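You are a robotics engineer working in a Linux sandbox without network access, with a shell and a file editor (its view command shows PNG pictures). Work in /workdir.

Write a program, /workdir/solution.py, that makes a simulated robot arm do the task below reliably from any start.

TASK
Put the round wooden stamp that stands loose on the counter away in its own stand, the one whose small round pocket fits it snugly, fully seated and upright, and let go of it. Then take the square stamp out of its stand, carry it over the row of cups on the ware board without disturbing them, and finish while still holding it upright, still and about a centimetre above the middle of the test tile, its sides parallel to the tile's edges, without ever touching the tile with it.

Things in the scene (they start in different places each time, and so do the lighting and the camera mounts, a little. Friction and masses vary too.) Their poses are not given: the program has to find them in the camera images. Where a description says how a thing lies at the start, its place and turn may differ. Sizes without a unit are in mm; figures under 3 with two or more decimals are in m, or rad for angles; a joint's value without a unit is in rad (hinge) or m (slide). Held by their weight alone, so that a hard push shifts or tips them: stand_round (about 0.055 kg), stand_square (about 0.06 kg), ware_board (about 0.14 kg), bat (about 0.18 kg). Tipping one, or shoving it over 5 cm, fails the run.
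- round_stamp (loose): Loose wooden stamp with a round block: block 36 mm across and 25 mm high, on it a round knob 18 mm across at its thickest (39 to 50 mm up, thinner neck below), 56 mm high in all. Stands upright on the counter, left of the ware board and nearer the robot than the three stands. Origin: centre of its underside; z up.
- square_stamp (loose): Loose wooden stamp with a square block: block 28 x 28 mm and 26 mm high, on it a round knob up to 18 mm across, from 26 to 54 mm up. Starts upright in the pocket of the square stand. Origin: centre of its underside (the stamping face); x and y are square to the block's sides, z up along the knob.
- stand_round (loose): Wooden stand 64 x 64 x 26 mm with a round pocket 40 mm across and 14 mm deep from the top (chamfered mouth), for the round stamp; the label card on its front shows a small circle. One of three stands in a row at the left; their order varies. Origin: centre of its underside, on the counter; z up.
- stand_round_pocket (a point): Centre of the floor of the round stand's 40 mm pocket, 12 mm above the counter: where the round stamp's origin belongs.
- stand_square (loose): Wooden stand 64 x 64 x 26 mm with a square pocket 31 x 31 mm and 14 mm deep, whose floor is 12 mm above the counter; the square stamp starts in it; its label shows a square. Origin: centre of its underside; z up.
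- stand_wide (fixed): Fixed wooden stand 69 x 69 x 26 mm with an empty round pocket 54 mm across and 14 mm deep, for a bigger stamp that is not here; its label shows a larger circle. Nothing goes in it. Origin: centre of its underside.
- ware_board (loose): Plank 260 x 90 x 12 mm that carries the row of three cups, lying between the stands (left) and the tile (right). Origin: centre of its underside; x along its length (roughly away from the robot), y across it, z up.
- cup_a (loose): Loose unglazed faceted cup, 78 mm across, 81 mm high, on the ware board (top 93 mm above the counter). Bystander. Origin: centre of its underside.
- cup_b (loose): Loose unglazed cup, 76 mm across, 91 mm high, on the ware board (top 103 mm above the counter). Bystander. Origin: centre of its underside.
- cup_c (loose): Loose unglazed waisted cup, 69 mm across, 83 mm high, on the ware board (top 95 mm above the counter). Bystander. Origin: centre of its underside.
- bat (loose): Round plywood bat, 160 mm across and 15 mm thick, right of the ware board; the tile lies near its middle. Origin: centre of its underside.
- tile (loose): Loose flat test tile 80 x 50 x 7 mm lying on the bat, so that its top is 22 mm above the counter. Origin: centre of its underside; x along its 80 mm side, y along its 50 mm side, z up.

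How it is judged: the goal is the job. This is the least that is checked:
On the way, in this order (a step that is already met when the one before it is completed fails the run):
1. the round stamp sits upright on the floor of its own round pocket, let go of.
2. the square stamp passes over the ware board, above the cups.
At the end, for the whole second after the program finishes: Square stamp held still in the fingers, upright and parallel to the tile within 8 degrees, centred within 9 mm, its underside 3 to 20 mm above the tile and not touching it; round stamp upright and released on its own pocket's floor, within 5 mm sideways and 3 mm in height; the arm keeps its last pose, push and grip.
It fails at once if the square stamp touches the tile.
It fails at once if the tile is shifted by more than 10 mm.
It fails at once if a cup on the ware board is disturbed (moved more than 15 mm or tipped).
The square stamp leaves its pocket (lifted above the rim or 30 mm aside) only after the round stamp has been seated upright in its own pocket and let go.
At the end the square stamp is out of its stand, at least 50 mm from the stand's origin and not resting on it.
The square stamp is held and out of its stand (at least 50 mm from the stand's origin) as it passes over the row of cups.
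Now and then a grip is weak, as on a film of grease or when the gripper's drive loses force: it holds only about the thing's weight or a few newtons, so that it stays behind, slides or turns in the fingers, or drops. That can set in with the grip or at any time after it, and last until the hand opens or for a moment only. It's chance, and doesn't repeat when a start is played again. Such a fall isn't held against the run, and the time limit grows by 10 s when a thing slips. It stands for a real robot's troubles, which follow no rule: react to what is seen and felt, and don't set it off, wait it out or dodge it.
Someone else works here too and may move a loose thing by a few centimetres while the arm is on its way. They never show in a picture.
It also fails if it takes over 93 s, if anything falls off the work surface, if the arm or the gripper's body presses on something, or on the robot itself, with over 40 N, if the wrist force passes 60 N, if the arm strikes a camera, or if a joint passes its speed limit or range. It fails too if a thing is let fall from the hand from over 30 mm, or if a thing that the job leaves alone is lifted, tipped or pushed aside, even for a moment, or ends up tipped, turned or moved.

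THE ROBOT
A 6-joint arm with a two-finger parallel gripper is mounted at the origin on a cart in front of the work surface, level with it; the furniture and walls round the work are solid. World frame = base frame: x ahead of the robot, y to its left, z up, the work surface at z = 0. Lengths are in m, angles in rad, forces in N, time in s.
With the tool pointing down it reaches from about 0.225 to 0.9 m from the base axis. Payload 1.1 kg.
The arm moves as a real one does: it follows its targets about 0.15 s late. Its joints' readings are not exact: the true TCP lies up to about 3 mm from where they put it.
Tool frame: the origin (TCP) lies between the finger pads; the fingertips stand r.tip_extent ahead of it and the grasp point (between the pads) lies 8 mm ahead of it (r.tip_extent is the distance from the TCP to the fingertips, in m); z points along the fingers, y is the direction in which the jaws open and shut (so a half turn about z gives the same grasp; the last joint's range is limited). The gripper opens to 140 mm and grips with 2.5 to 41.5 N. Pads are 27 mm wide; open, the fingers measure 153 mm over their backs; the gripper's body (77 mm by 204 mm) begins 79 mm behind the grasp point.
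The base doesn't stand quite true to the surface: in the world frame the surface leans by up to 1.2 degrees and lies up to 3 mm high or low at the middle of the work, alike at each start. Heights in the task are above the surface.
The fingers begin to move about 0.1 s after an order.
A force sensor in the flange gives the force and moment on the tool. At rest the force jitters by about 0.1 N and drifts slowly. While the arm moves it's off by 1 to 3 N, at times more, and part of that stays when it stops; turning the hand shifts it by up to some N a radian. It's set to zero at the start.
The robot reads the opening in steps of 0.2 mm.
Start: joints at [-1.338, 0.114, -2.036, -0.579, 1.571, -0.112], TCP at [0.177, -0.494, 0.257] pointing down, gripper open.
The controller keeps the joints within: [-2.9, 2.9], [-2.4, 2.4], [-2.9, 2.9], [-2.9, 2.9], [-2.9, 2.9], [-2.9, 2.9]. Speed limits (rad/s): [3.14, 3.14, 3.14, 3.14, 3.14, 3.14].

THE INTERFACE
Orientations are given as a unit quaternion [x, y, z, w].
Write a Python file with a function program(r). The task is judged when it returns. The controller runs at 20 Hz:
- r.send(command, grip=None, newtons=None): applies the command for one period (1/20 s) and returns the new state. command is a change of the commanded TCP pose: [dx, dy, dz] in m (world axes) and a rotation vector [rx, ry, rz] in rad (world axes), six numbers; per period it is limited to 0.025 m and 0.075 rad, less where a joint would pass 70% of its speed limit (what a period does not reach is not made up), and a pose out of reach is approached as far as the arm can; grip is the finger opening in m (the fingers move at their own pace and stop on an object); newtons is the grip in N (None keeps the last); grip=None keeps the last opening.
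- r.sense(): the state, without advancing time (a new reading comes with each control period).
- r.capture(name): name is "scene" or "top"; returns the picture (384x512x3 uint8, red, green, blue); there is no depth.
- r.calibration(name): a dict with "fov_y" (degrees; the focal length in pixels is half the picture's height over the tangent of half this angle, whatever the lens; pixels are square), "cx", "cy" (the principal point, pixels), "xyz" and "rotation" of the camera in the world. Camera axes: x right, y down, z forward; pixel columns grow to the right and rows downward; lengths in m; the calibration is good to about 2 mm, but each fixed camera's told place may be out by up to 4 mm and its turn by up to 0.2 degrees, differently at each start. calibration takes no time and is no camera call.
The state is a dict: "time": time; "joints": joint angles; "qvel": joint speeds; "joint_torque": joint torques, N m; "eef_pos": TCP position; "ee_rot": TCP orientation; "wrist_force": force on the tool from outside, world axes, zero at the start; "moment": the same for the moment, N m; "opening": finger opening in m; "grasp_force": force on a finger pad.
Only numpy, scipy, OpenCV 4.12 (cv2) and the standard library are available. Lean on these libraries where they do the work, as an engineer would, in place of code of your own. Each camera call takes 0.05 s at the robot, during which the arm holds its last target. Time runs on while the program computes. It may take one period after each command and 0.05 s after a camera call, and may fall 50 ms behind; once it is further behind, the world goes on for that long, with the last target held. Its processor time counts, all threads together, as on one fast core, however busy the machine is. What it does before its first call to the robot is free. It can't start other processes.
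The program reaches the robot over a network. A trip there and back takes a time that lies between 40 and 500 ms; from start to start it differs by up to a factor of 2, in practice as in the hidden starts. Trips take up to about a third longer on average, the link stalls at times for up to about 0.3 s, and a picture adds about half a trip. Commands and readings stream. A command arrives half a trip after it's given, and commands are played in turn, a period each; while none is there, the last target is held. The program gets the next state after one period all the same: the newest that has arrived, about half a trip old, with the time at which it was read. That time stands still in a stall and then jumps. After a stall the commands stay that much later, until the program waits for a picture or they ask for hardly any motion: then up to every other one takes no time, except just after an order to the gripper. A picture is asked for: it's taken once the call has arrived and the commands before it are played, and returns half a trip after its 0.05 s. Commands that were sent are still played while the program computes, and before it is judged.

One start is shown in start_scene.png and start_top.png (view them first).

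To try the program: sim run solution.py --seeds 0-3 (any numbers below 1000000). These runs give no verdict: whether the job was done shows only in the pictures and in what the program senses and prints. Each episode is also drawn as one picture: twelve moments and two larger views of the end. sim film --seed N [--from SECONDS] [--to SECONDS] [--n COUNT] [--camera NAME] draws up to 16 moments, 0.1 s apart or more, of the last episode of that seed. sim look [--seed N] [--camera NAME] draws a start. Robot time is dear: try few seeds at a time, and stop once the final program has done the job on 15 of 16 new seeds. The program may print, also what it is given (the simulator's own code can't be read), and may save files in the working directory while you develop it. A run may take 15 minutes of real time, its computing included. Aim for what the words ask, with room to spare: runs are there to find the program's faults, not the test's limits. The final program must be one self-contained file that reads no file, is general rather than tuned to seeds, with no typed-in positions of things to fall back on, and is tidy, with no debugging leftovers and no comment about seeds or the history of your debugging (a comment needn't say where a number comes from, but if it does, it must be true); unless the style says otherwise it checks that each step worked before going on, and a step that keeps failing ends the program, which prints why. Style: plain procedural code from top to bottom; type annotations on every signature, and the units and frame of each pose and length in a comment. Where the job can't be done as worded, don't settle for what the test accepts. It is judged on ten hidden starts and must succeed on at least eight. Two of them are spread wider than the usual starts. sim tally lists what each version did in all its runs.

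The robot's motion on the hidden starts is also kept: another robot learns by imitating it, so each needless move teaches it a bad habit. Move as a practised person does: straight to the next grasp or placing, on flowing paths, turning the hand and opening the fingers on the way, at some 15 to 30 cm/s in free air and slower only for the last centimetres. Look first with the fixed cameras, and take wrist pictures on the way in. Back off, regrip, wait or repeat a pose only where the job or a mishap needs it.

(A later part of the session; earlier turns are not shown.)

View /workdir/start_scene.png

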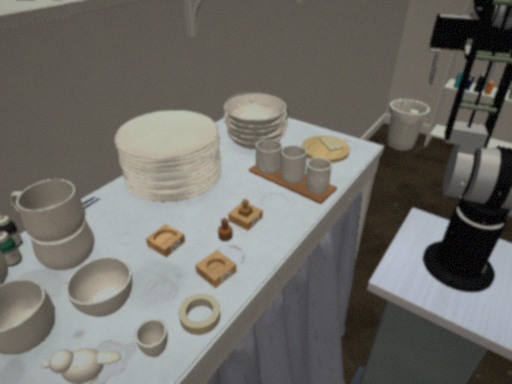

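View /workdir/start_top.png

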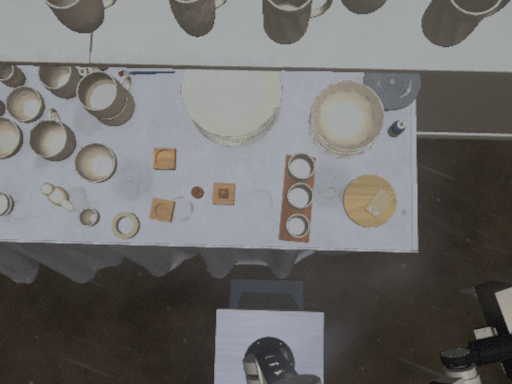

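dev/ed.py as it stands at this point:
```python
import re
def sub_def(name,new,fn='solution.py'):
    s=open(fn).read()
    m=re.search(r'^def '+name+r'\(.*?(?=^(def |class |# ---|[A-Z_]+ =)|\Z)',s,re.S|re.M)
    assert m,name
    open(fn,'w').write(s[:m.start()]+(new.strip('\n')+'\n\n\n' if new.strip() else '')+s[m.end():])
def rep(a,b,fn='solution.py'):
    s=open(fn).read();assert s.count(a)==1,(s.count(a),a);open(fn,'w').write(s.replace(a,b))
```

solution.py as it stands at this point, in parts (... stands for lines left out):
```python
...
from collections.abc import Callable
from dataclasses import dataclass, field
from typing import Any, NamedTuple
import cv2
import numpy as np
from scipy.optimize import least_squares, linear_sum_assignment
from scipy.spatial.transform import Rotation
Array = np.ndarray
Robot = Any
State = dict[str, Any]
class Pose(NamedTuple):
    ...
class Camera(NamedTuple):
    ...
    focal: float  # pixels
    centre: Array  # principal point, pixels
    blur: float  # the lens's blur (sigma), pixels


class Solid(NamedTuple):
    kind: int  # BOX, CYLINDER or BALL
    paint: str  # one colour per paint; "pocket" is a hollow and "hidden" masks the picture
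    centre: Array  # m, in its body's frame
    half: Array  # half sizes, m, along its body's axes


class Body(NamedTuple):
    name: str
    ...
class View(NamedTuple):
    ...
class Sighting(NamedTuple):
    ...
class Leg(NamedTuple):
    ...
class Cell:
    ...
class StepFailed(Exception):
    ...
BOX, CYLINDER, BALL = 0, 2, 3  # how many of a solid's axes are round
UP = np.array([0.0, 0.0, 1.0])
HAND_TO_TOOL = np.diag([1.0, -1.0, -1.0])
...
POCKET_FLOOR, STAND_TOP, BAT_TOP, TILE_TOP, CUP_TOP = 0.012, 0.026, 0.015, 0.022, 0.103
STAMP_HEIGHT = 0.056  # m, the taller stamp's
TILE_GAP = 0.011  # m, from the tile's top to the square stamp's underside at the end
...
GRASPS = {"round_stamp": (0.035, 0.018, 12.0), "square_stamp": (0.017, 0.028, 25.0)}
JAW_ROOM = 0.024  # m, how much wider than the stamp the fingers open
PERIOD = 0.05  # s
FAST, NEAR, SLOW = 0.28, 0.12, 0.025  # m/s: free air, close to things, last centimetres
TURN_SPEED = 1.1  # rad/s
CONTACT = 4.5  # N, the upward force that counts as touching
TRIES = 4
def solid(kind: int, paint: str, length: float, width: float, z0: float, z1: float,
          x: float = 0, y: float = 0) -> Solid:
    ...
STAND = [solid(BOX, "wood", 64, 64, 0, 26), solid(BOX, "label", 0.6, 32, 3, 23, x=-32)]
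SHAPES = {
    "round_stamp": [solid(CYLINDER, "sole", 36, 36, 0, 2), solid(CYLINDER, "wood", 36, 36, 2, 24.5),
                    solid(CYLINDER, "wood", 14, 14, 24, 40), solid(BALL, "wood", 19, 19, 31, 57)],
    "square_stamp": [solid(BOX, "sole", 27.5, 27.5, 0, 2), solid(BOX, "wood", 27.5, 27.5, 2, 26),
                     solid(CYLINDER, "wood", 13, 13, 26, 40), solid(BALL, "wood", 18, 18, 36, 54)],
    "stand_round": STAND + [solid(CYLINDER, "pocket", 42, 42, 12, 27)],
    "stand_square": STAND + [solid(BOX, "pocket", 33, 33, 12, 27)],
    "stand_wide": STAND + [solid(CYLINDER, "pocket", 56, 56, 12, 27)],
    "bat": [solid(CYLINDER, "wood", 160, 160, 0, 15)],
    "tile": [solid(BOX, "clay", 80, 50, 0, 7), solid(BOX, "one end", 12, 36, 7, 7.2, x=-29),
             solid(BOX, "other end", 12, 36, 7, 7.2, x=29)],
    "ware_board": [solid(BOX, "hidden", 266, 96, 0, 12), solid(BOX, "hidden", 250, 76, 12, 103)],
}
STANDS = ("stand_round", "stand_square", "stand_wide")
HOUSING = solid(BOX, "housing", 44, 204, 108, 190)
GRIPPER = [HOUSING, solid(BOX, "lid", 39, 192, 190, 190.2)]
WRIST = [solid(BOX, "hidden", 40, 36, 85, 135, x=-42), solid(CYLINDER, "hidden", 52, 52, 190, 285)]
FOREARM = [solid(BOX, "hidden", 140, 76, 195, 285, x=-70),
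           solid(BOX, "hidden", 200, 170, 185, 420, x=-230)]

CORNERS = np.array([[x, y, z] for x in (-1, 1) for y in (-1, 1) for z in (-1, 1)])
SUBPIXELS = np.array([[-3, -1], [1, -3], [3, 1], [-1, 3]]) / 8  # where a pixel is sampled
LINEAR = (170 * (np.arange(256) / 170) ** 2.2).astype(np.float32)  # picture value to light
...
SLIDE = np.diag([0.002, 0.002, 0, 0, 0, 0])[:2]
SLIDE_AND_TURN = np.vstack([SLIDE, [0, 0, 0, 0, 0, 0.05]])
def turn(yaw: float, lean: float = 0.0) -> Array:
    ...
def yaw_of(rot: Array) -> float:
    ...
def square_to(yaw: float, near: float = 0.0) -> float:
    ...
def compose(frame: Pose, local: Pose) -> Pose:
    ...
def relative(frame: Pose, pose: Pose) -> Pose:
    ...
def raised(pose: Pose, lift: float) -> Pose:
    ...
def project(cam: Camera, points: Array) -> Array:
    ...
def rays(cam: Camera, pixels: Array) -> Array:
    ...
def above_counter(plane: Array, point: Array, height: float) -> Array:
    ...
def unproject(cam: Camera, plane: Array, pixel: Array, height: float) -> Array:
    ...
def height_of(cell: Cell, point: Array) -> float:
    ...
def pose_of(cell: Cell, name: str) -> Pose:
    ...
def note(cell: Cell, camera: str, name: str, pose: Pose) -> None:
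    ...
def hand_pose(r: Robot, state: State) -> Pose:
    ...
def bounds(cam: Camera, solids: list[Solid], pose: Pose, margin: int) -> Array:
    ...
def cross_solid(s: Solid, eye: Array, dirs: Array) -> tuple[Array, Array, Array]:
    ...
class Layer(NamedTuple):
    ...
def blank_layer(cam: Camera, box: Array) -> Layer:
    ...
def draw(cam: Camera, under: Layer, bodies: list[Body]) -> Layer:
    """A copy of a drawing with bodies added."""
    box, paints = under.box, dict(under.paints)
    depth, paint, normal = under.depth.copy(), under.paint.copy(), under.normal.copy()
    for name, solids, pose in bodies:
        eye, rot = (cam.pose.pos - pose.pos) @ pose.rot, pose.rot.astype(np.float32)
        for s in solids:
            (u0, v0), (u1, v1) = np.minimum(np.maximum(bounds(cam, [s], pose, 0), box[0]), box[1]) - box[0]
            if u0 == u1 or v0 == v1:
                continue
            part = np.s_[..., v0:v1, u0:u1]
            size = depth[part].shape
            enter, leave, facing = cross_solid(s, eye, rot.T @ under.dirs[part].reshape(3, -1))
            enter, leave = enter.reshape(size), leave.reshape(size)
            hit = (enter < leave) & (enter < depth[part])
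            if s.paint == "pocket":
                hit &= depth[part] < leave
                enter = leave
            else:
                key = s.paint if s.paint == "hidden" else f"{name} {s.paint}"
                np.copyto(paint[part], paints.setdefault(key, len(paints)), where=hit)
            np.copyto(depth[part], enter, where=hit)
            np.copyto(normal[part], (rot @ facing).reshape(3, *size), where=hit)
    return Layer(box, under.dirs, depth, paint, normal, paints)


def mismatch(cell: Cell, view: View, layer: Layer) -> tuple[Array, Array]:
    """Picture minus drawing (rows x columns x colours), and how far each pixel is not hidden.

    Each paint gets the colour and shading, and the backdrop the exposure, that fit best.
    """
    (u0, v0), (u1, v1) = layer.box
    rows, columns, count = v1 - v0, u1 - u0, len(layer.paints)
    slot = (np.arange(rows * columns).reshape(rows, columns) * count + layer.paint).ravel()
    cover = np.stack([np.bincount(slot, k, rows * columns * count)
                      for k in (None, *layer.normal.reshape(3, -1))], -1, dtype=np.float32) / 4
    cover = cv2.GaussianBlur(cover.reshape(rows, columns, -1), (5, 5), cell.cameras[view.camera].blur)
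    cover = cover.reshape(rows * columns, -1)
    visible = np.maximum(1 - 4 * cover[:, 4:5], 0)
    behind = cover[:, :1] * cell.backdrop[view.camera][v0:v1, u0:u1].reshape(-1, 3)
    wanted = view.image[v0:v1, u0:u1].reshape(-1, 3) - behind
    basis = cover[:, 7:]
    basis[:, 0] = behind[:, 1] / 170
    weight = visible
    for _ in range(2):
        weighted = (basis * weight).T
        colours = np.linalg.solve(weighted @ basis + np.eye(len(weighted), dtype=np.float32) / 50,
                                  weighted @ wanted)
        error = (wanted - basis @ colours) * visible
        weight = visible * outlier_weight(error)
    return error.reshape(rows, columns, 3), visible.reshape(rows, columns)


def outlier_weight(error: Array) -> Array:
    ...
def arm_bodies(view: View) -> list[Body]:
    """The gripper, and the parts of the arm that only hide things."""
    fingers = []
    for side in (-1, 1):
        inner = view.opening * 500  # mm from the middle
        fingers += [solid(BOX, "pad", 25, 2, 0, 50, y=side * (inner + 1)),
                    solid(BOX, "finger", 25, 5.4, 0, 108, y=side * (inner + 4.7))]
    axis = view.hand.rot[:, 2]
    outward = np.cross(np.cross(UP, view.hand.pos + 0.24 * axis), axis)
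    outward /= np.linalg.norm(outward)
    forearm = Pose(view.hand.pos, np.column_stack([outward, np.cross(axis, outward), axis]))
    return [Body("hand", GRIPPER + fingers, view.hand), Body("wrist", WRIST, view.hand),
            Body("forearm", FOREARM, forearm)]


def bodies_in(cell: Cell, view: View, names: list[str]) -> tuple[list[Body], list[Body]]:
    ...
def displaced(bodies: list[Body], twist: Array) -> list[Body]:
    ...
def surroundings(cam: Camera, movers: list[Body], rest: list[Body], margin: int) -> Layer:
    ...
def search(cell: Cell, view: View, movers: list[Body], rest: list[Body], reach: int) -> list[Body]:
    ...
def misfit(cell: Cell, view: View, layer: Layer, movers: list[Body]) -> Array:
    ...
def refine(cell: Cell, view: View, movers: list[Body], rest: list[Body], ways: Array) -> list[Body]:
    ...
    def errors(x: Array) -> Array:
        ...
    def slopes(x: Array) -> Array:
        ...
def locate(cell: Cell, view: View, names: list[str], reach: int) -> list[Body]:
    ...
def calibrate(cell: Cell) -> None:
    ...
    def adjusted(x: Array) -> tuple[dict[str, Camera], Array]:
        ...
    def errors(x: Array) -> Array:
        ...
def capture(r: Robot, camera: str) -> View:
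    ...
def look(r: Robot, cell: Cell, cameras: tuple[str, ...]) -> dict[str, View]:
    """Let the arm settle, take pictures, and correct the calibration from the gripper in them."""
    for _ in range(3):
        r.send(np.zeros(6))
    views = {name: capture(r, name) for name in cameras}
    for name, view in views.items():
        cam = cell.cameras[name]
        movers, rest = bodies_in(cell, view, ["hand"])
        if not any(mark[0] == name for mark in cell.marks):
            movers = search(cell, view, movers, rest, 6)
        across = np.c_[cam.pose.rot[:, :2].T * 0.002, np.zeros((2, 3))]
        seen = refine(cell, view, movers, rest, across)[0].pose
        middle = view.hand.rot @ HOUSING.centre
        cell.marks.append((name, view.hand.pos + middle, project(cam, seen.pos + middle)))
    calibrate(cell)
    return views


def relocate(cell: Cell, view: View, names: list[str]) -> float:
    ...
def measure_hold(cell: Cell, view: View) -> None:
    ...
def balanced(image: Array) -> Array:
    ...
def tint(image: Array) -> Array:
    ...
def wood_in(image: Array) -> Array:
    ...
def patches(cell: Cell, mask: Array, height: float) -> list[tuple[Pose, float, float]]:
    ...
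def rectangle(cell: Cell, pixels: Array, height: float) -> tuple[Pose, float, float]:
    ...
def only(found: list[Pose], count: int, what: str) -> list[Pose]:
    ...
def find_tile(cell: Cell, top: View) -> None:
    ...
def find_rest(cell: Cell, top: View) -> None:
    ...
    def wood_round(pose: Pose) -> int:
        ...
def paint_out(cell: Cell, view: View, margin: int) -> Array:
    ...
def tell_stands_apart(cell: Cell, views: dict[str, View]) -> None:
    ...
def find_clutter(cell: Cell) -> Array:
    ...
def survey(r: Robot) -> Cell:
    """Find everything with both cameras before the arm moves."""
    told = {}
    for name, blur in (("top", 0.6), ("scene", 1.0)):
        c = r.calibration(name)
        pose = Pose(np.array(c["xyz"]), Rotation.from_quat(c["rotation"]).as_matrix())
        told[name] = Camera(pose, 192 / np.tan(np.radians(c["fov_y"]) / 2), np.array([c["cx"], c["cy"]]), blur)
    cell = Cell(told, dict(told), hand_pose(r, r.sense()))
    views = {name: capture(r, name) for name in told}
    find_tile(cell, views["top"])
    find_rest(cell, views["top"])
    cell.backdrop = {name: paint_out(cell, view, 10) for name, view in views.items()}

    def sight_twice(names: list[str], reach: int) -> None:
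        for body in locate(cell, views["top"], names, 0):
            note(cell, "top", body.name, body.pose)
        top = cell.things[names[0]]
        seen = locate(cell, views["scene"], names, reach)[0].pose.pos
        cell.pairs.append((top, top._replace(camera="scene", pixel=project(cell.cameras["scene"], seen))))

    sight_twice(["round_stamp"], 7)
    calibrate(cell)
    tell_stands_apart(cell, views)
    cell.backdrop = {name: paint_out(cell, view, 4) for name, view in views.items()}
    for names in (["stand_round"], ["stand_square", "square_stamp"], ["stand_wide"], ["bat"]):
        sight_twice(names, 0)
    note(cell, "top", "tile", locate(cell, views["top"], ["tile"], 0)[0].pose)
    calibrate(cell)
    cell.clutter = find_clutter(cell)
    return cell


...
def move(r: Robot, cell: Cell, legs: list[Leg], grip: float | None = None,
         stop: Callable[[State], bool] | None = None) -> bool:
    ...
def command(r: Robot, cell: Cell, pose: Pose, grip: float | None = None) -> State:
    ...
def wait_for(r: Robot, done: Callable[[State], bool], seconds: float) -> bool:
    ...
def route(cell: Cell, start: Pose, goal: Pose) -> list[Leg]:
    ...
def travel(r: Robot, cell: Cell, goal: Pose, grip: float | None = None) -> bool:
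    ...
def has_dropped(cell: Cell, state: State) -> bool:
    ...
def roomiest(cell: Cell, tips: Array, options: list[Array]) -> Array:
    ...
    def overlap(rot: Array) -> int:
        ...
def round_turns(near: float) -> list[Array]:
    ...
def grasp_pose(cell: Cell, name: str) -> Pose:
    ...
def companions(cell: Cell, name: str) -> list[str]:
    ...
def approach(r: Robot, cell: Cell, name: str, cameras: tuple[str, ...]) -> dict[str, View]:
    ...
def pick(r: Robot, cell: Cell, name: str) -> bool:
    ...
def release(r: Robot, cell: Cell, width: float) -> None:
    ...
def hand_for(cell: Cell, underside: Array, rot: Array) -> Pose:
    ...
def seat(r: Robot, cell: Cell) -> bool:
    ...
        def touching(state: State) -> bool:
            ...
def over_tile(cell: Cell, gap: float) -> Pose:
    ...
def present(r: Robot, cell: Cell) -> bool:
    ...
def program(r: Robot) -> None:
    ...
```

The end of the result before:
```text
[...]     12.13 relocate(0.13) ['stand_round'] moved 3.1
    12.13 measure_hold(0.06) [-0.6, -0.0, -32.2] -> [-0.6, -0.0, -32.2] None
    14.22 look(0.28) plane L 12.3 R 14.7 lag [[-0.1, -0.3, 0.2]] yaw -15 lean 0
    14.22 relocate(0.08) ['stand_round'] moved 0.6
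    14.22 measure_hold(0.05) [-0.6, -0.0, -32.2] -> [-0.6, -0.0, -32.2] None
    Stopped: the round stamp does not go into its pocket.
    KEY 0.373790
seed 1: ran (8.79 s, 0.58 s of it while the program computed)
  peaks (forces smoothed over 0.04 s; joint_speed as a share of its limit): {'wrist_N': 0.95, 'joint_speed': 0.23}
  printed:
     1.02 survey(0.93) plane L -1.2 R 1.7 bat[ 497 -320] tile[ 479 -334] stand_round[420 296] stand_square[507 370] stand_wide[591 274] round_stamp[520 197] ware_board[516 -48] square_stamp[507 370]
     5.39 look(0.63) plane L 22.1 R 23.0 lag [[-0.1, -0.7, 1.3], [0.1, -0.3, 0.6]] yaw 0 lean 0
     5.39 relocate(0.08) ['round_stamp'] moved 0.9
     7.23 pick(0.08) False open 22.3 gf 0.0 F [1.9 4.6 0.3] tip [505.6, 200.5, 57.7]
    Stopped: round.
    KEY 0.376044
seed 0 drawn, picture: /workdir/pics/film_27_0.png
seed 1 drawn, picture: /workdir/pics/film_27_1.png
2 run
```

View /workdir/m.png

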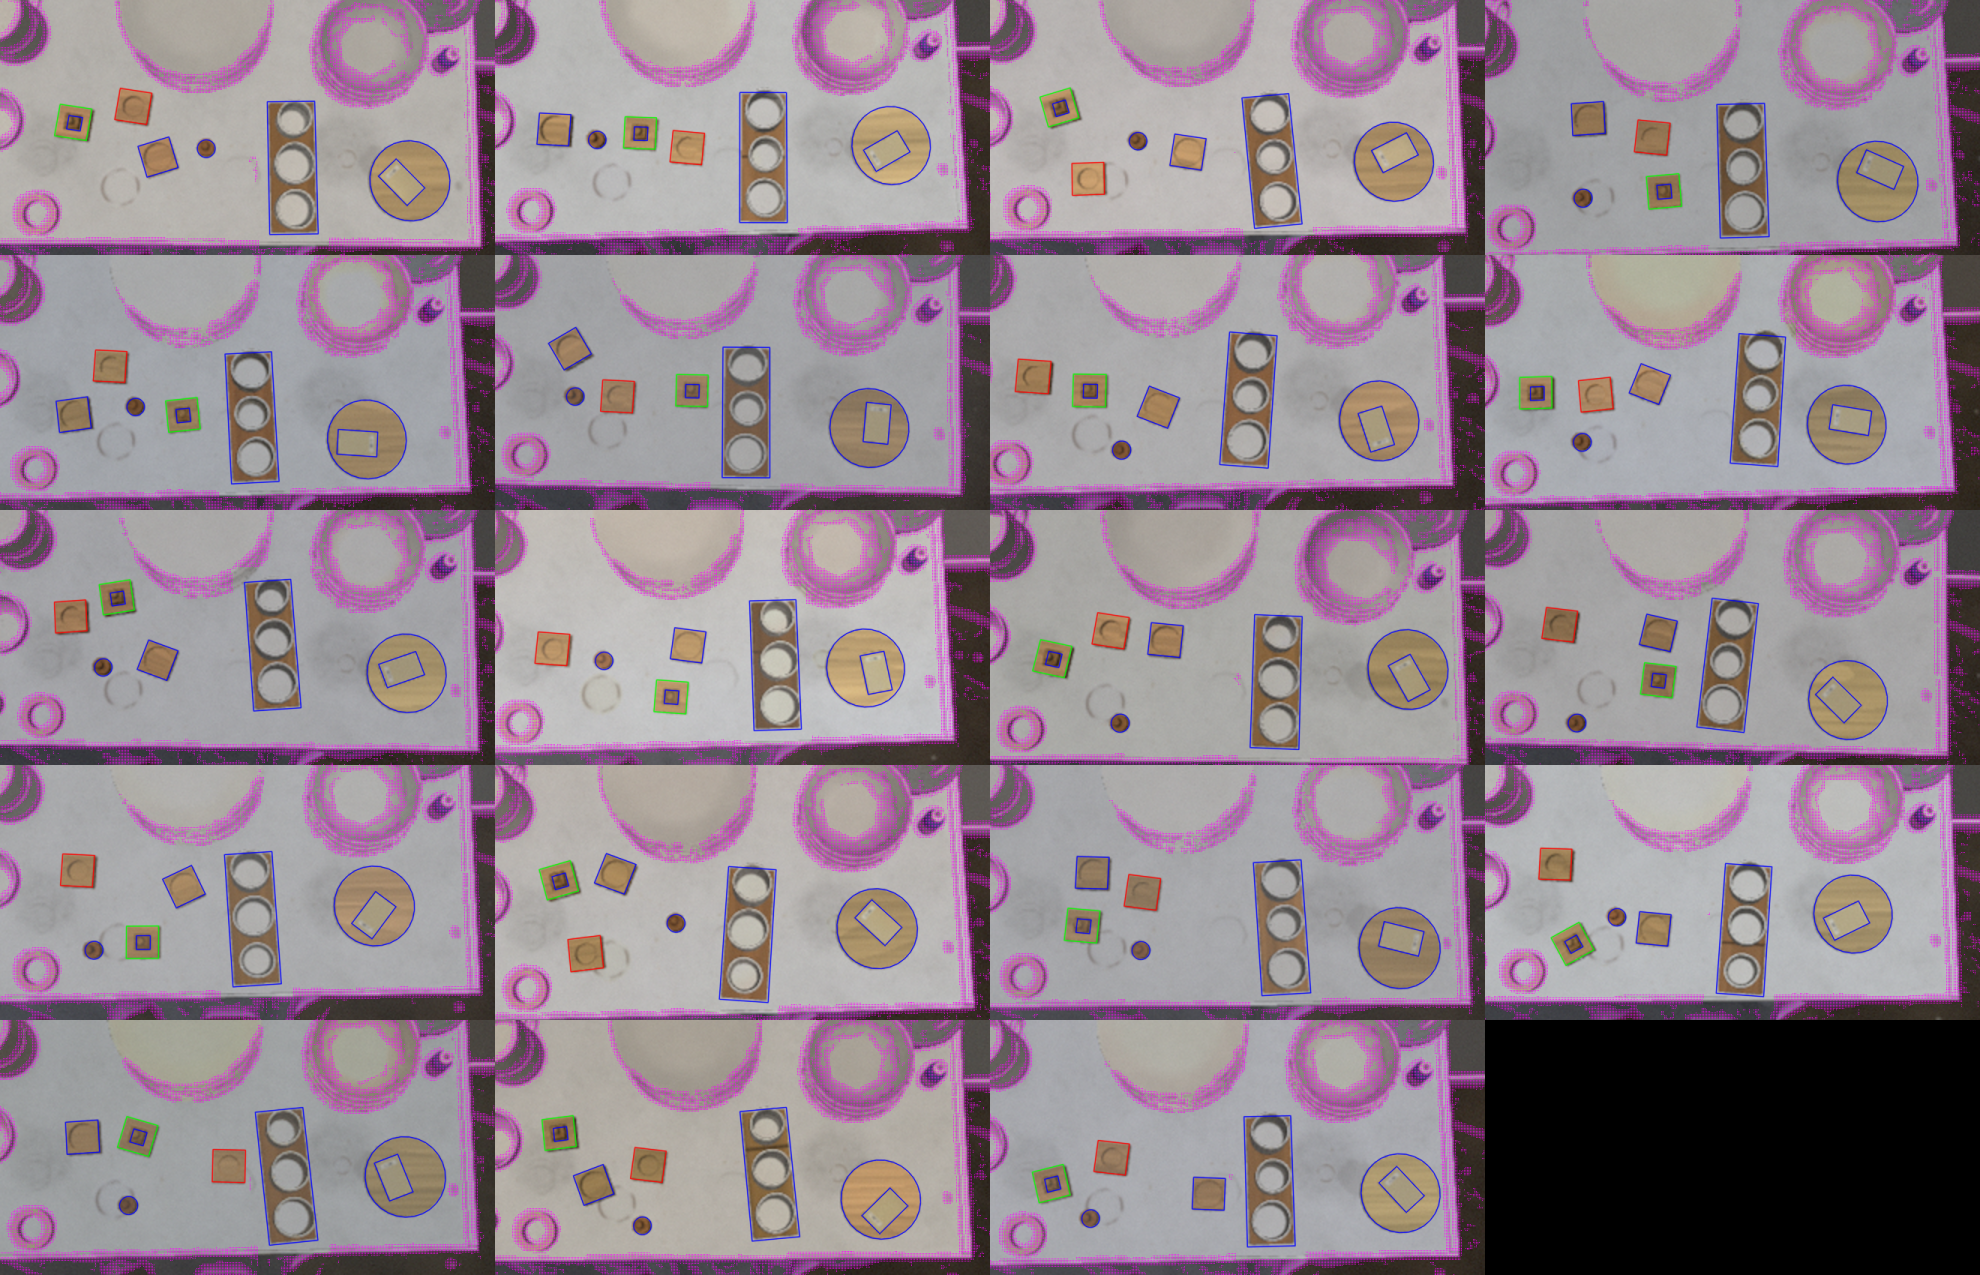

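```bash
cd /workdir; cat > dev/replay.py <<'E'
"""replay all pictures of a run through the hand fit; draw image / model / residual"""
import sys;sys.path[:0]=['.','dev']
import solution as S,pickle,cv2,numpy as np
from solution import *
DBG=[]
def show(cell,view,layer):
    e,vis=mismatch(cell,view,layer);(u0,v0),(u1,v1)=layer.box;I=view.image[v0:v1,u0:u1]
    g=lambda a:170*(np.maximum(a,0)/170)**(1/2.2)
    DBG.append((g(I),g(I-e)*(.3+.7*vis[...,None]),128+2*e))
def sheet(fn,cols=8,Z=200):
    def rs(a):
        k=Z/max(a.shape[:2]);o=np.zeros((Z,Z,3),np.uint8);b=cv2.resize(np.clip(a,0,255).astype(np.uint8),None,fx=k,fy=k,interpolation=cv2.INTER_NEAREST)[:Z,:Z];o[:b.shape[0],:b.shape[1]]=b;return o
    T=[np.vstack([rs(a) for a in d]) for d in DBG];T+=[T[0]*0]*(-len(T)%cols)
    cv2.imwrite(fn,np.vstack([np.hstack(T[i:i+cols]) for i in range(0,len(T),cols)])[...,::-1])
_refine=S.refine
ON=[False]
def refine2(cell,view,movers,rest,ways):
    o=_refine(cell,view,movers,rest,ways)
    if ON[0]:
        cam=cell.cameras[view.camera];show(cell,view,draw(cam,surroundings(cam,o,rest,4),o))
    return o
S.refine=refine2
class Play:
    tip_extent=.019
    def __init__(s,L): s.L=L;s.i=-1
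    def calibration(s,n): return s.L['cal'][n]
    def capture(s,n): s.i+=1;assert s.L['shots'][s.i][0]==n;return s.L['shots'][s.i][1]
    def sense(s): return s.L['shots'][max(s.i,0)][2]
    def send(s,*a,**k): return s.sense()
def load(s): return pickle.load(open(f'data/run{s}.pkl','rb'))
if __name__=='__main__':
    for s in sys.argv[1:]:
        L=load(s);r=Play(L);ON[0]=False;cell=survey(r);ON[0]=True
        while r.i+1<len(L['shots']):
            c=('top','scene') if L['shots'][r.i+1][0]=='top' else('scene',)
            look(r,cell,c);print(s,c,(1e3*np.array([[1,.5,.25],[1,.5,-.3]])@cell.plane).round(1),[(m[2]-project(cell.told[m[0]],m[1])).round(2) for m in cell.marks[-len(c):]],[(m[2]-project(cell.cameras[m[0]],m[1])).round(2) for m in cell.marks[-len(c):]])
    sheet('m.png')
E
OMP_NUM_THREADS=1 python3 dev/replay.py 0 1
```

View /workdir/m.png

```text
0 ('top', 'scene') [12.4 14.9] [array([ 0.15, -0.75]), array([-5.44,  5.18])] [array([0.45, 0.74]), array([-5.75,  0.2 ])]
0 ('scene',) [12.4 14.8] [array([0.18, 5.61])] [array([-0.02, -0.03])]
0 ('scene',) [12.3 14.8] [array([0.06, 5.53])] [array([-0.07, -0.07])]
0 ('scene',) [12.3 14.7] [array([-0.  ,  5.47])] [array([-0.1 , -0.08])]
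0 ('scene',) [12.2 14.7] [array([-0.03,  5.44])] [array([-0.1 , -0.08])]
1 ('top', 'scene') [22.1 23. ] [array([ 2.6 , -3.32]), array([-7.26,  5.11])] [array([0.69, 0.34]), array([-2.92,  0.14])]
```

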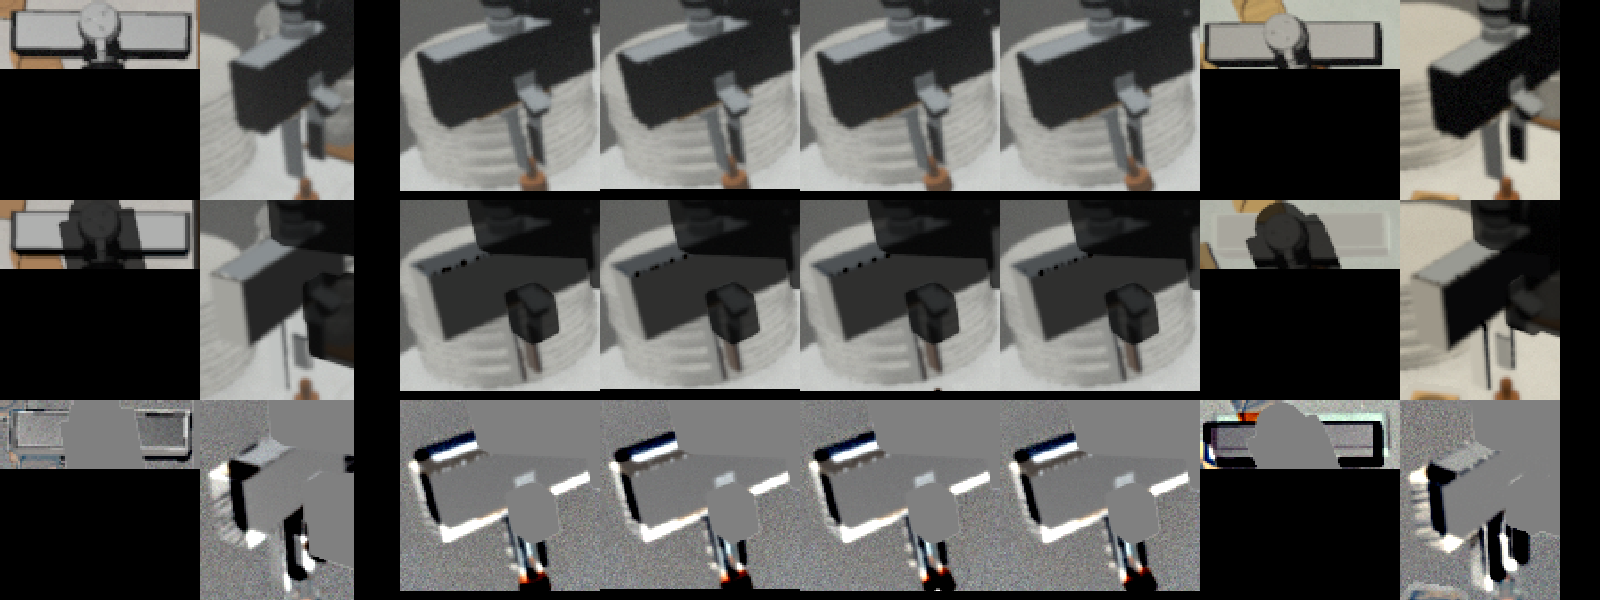

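```bash
cd /workdir; python3 - <<'E'
import sys;sys.path.insert(0,'dev')
from ed import *
rep('''    basis = cover[:, 7:]
    basis[:, 0] = behind[:, 1] / 170
    weight = visible
''','''    basis, weight = cover[:, 8:], visible
''')
rep("Each paint gets the colour and shading, and the backdrop the exposure, that fit best.","Each paint gets the colour and the shading that fit best.")
rep('''            np.copyto(normal[part], (rot @ facing).reshape(3, *size), where=hit)''','''            np.copyto(normal[part], (rot @ facing).reshape(3, *size) * (s.paint != "black"), where=hit)''')
rep('solid(BOX, "housing"','solid(BOX, "black"')
rep('solid(BOX, "pad"','solid(BOX, "black"')
rep('''one colour per paint; "pocket" is a hollow and "hidden" masks the picture''','''one colour each; "black" is unshaded, "pocket" a hollow, "hidden" a mask''')
sub_def('search','''
def best_shift(evidence: Array, outline: Array, reach: int) -> Array:
    """The shift of an outline, up to reach pixels, that covers the most evidence."""
    score = cv2.matchTemplate(np.pad(evidence, reach), outline, cv2.TM_CCORR) / (outline.sum() + 1e-6)
    shifts = np.stack(np.meshgrid(*[np.arange(-reach, reach + 1)] * 2), -1)
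    return shifts.reshape(-1, 2)[np.argmax(score - 0.004 * np.linalg.norm(shifts, axis=2))]


def search(cell: Cell, view: View, movers: list[Body], rest: list[Body], reach: int) -> list[Body]:
    """Slide bodies level, by up to reach pixels, onto what the rest leaves unexplained."""
    cam = cell.cameras[view.camera]
    layer = surroundings(cam, movers, rest, reach)
    error, visible = mismatch(cell, view, layer)
    outline = (draw(cam, blank_layer(cam, layer.box), movers).paint > 1).mean(0, dtype=np.float32)
    shift = best_shift(np.clip(np.abs(error).max(2) / 18 - 1, -1, 1) * visible, outline, reach)
    origin = movers[0].pose.pos
    found = unproject(cam, cell.plane, project(cam, origin) + shift, height_of(cell, origin))
    return displaced(movers, np.r_[found - origin, 0, 0, 0])


def search_hand(cell: Cell, view: View, reach: int) -> Pose:
    """The world pose at which the gripper's black housing appears, to about a pixel."""
    cam, arm = cell.cameras[view.camera], arm_bodies(view)
    layer = surroundings(cam, arm[:1], arm, reach)
    (u0, v0), (u1, v1) = layer.box
    share = view.image[v0:v1, u0:u1, 1] / (cell.backdrop[view.camera][v0:v1, u0:u1, 1] + 1)
    outline = (layer.paint == layer.paints["hand black"]).mean(0, dtype=np.float32)
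    shift = best_shift(1 - np.minimum(2 * share, 2), outline, reach)
    middle = view.hand.pos + view.hand.rot @ HOUSING.centre
    depth = (middle - cam.pose.pos) @ cam.pose.rot[:, 2]
    return Pose(view.hand.pos + cam.pose.rot[:, :2] @ shift * depth / cam.focal, view.hand.rot)
''')
rep('''        movers, rest = bodies_in(cell, view, ["hand"])
        if not any(mark[0] == name for mark in cell.marks):
            movers = search(cell, view, movers, rest, 6)
''','''        is_first = not any(mark[0] == name for mark in cell.marks)
        rough = search_hand(cell, view, 7) if is_first else view.hand
        movers, rest = bodies_in(cell, view._replace(hand=rough), ["hand"])
''')
sub_def('capture','''
def capture(r: Robot, cell: Cell, camera: str) -> View:
    """Take a picture, and bring it to the first picture's exposure."""
    image = LINEAR[r.capture(camera)]
    state = r.sense()
    if camera in cell.backdrop:
        first, now = cell.backdrop[camera][::4, ::4], image[::4, ::4]
        bright = first[..., 1] > np.percentile(first[..., 1], 70)
        image = image / np.median(now[bright] / first[bright], axis=0)
    return View(camera, image, hand_pose(r, state), state["opening"])
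''')
s=open('solution.py').read().replace("capture(r, name)","capture(r, cell, name)");open('solution.py','w').write(s)
E
OMP_NUM_THREADS=1 python3 dev/replay.py 0 1
```

View /workdir/m.png

```text
0 ('top', 'scene') [-3.  -0.5] [array([ 0.32, -0.56]), array([ 2.54, -0.22])] [array([0.05, 0.1 ]), array([-0.04, -0.05])]
0 ('scene',) [-3.4 -0.6] [array([ 2.97, -0.31])] [array([ 0.07, -0.07])]
0 ('scene',) [-3.3 -0.6] [array([ 2.61, -0.32])] [array([-0.19, -0.06])]
0 ('scene',) [-3.3 -0.7] [array([ 2.63, -0.37])] [array([-0.11, -0.08])]
0 ('scene',) [-3.3 -0.7] [array([ 2.63, -0.34])] [array([-0.08, -0.03])]
1 ('top', 'scene') [-2.9  0.8] [array([-1.25,  1.55]), array([0.14, 0.25])] [array([-0.04,  0.04]), array([ 0.02, -0.02])]
```

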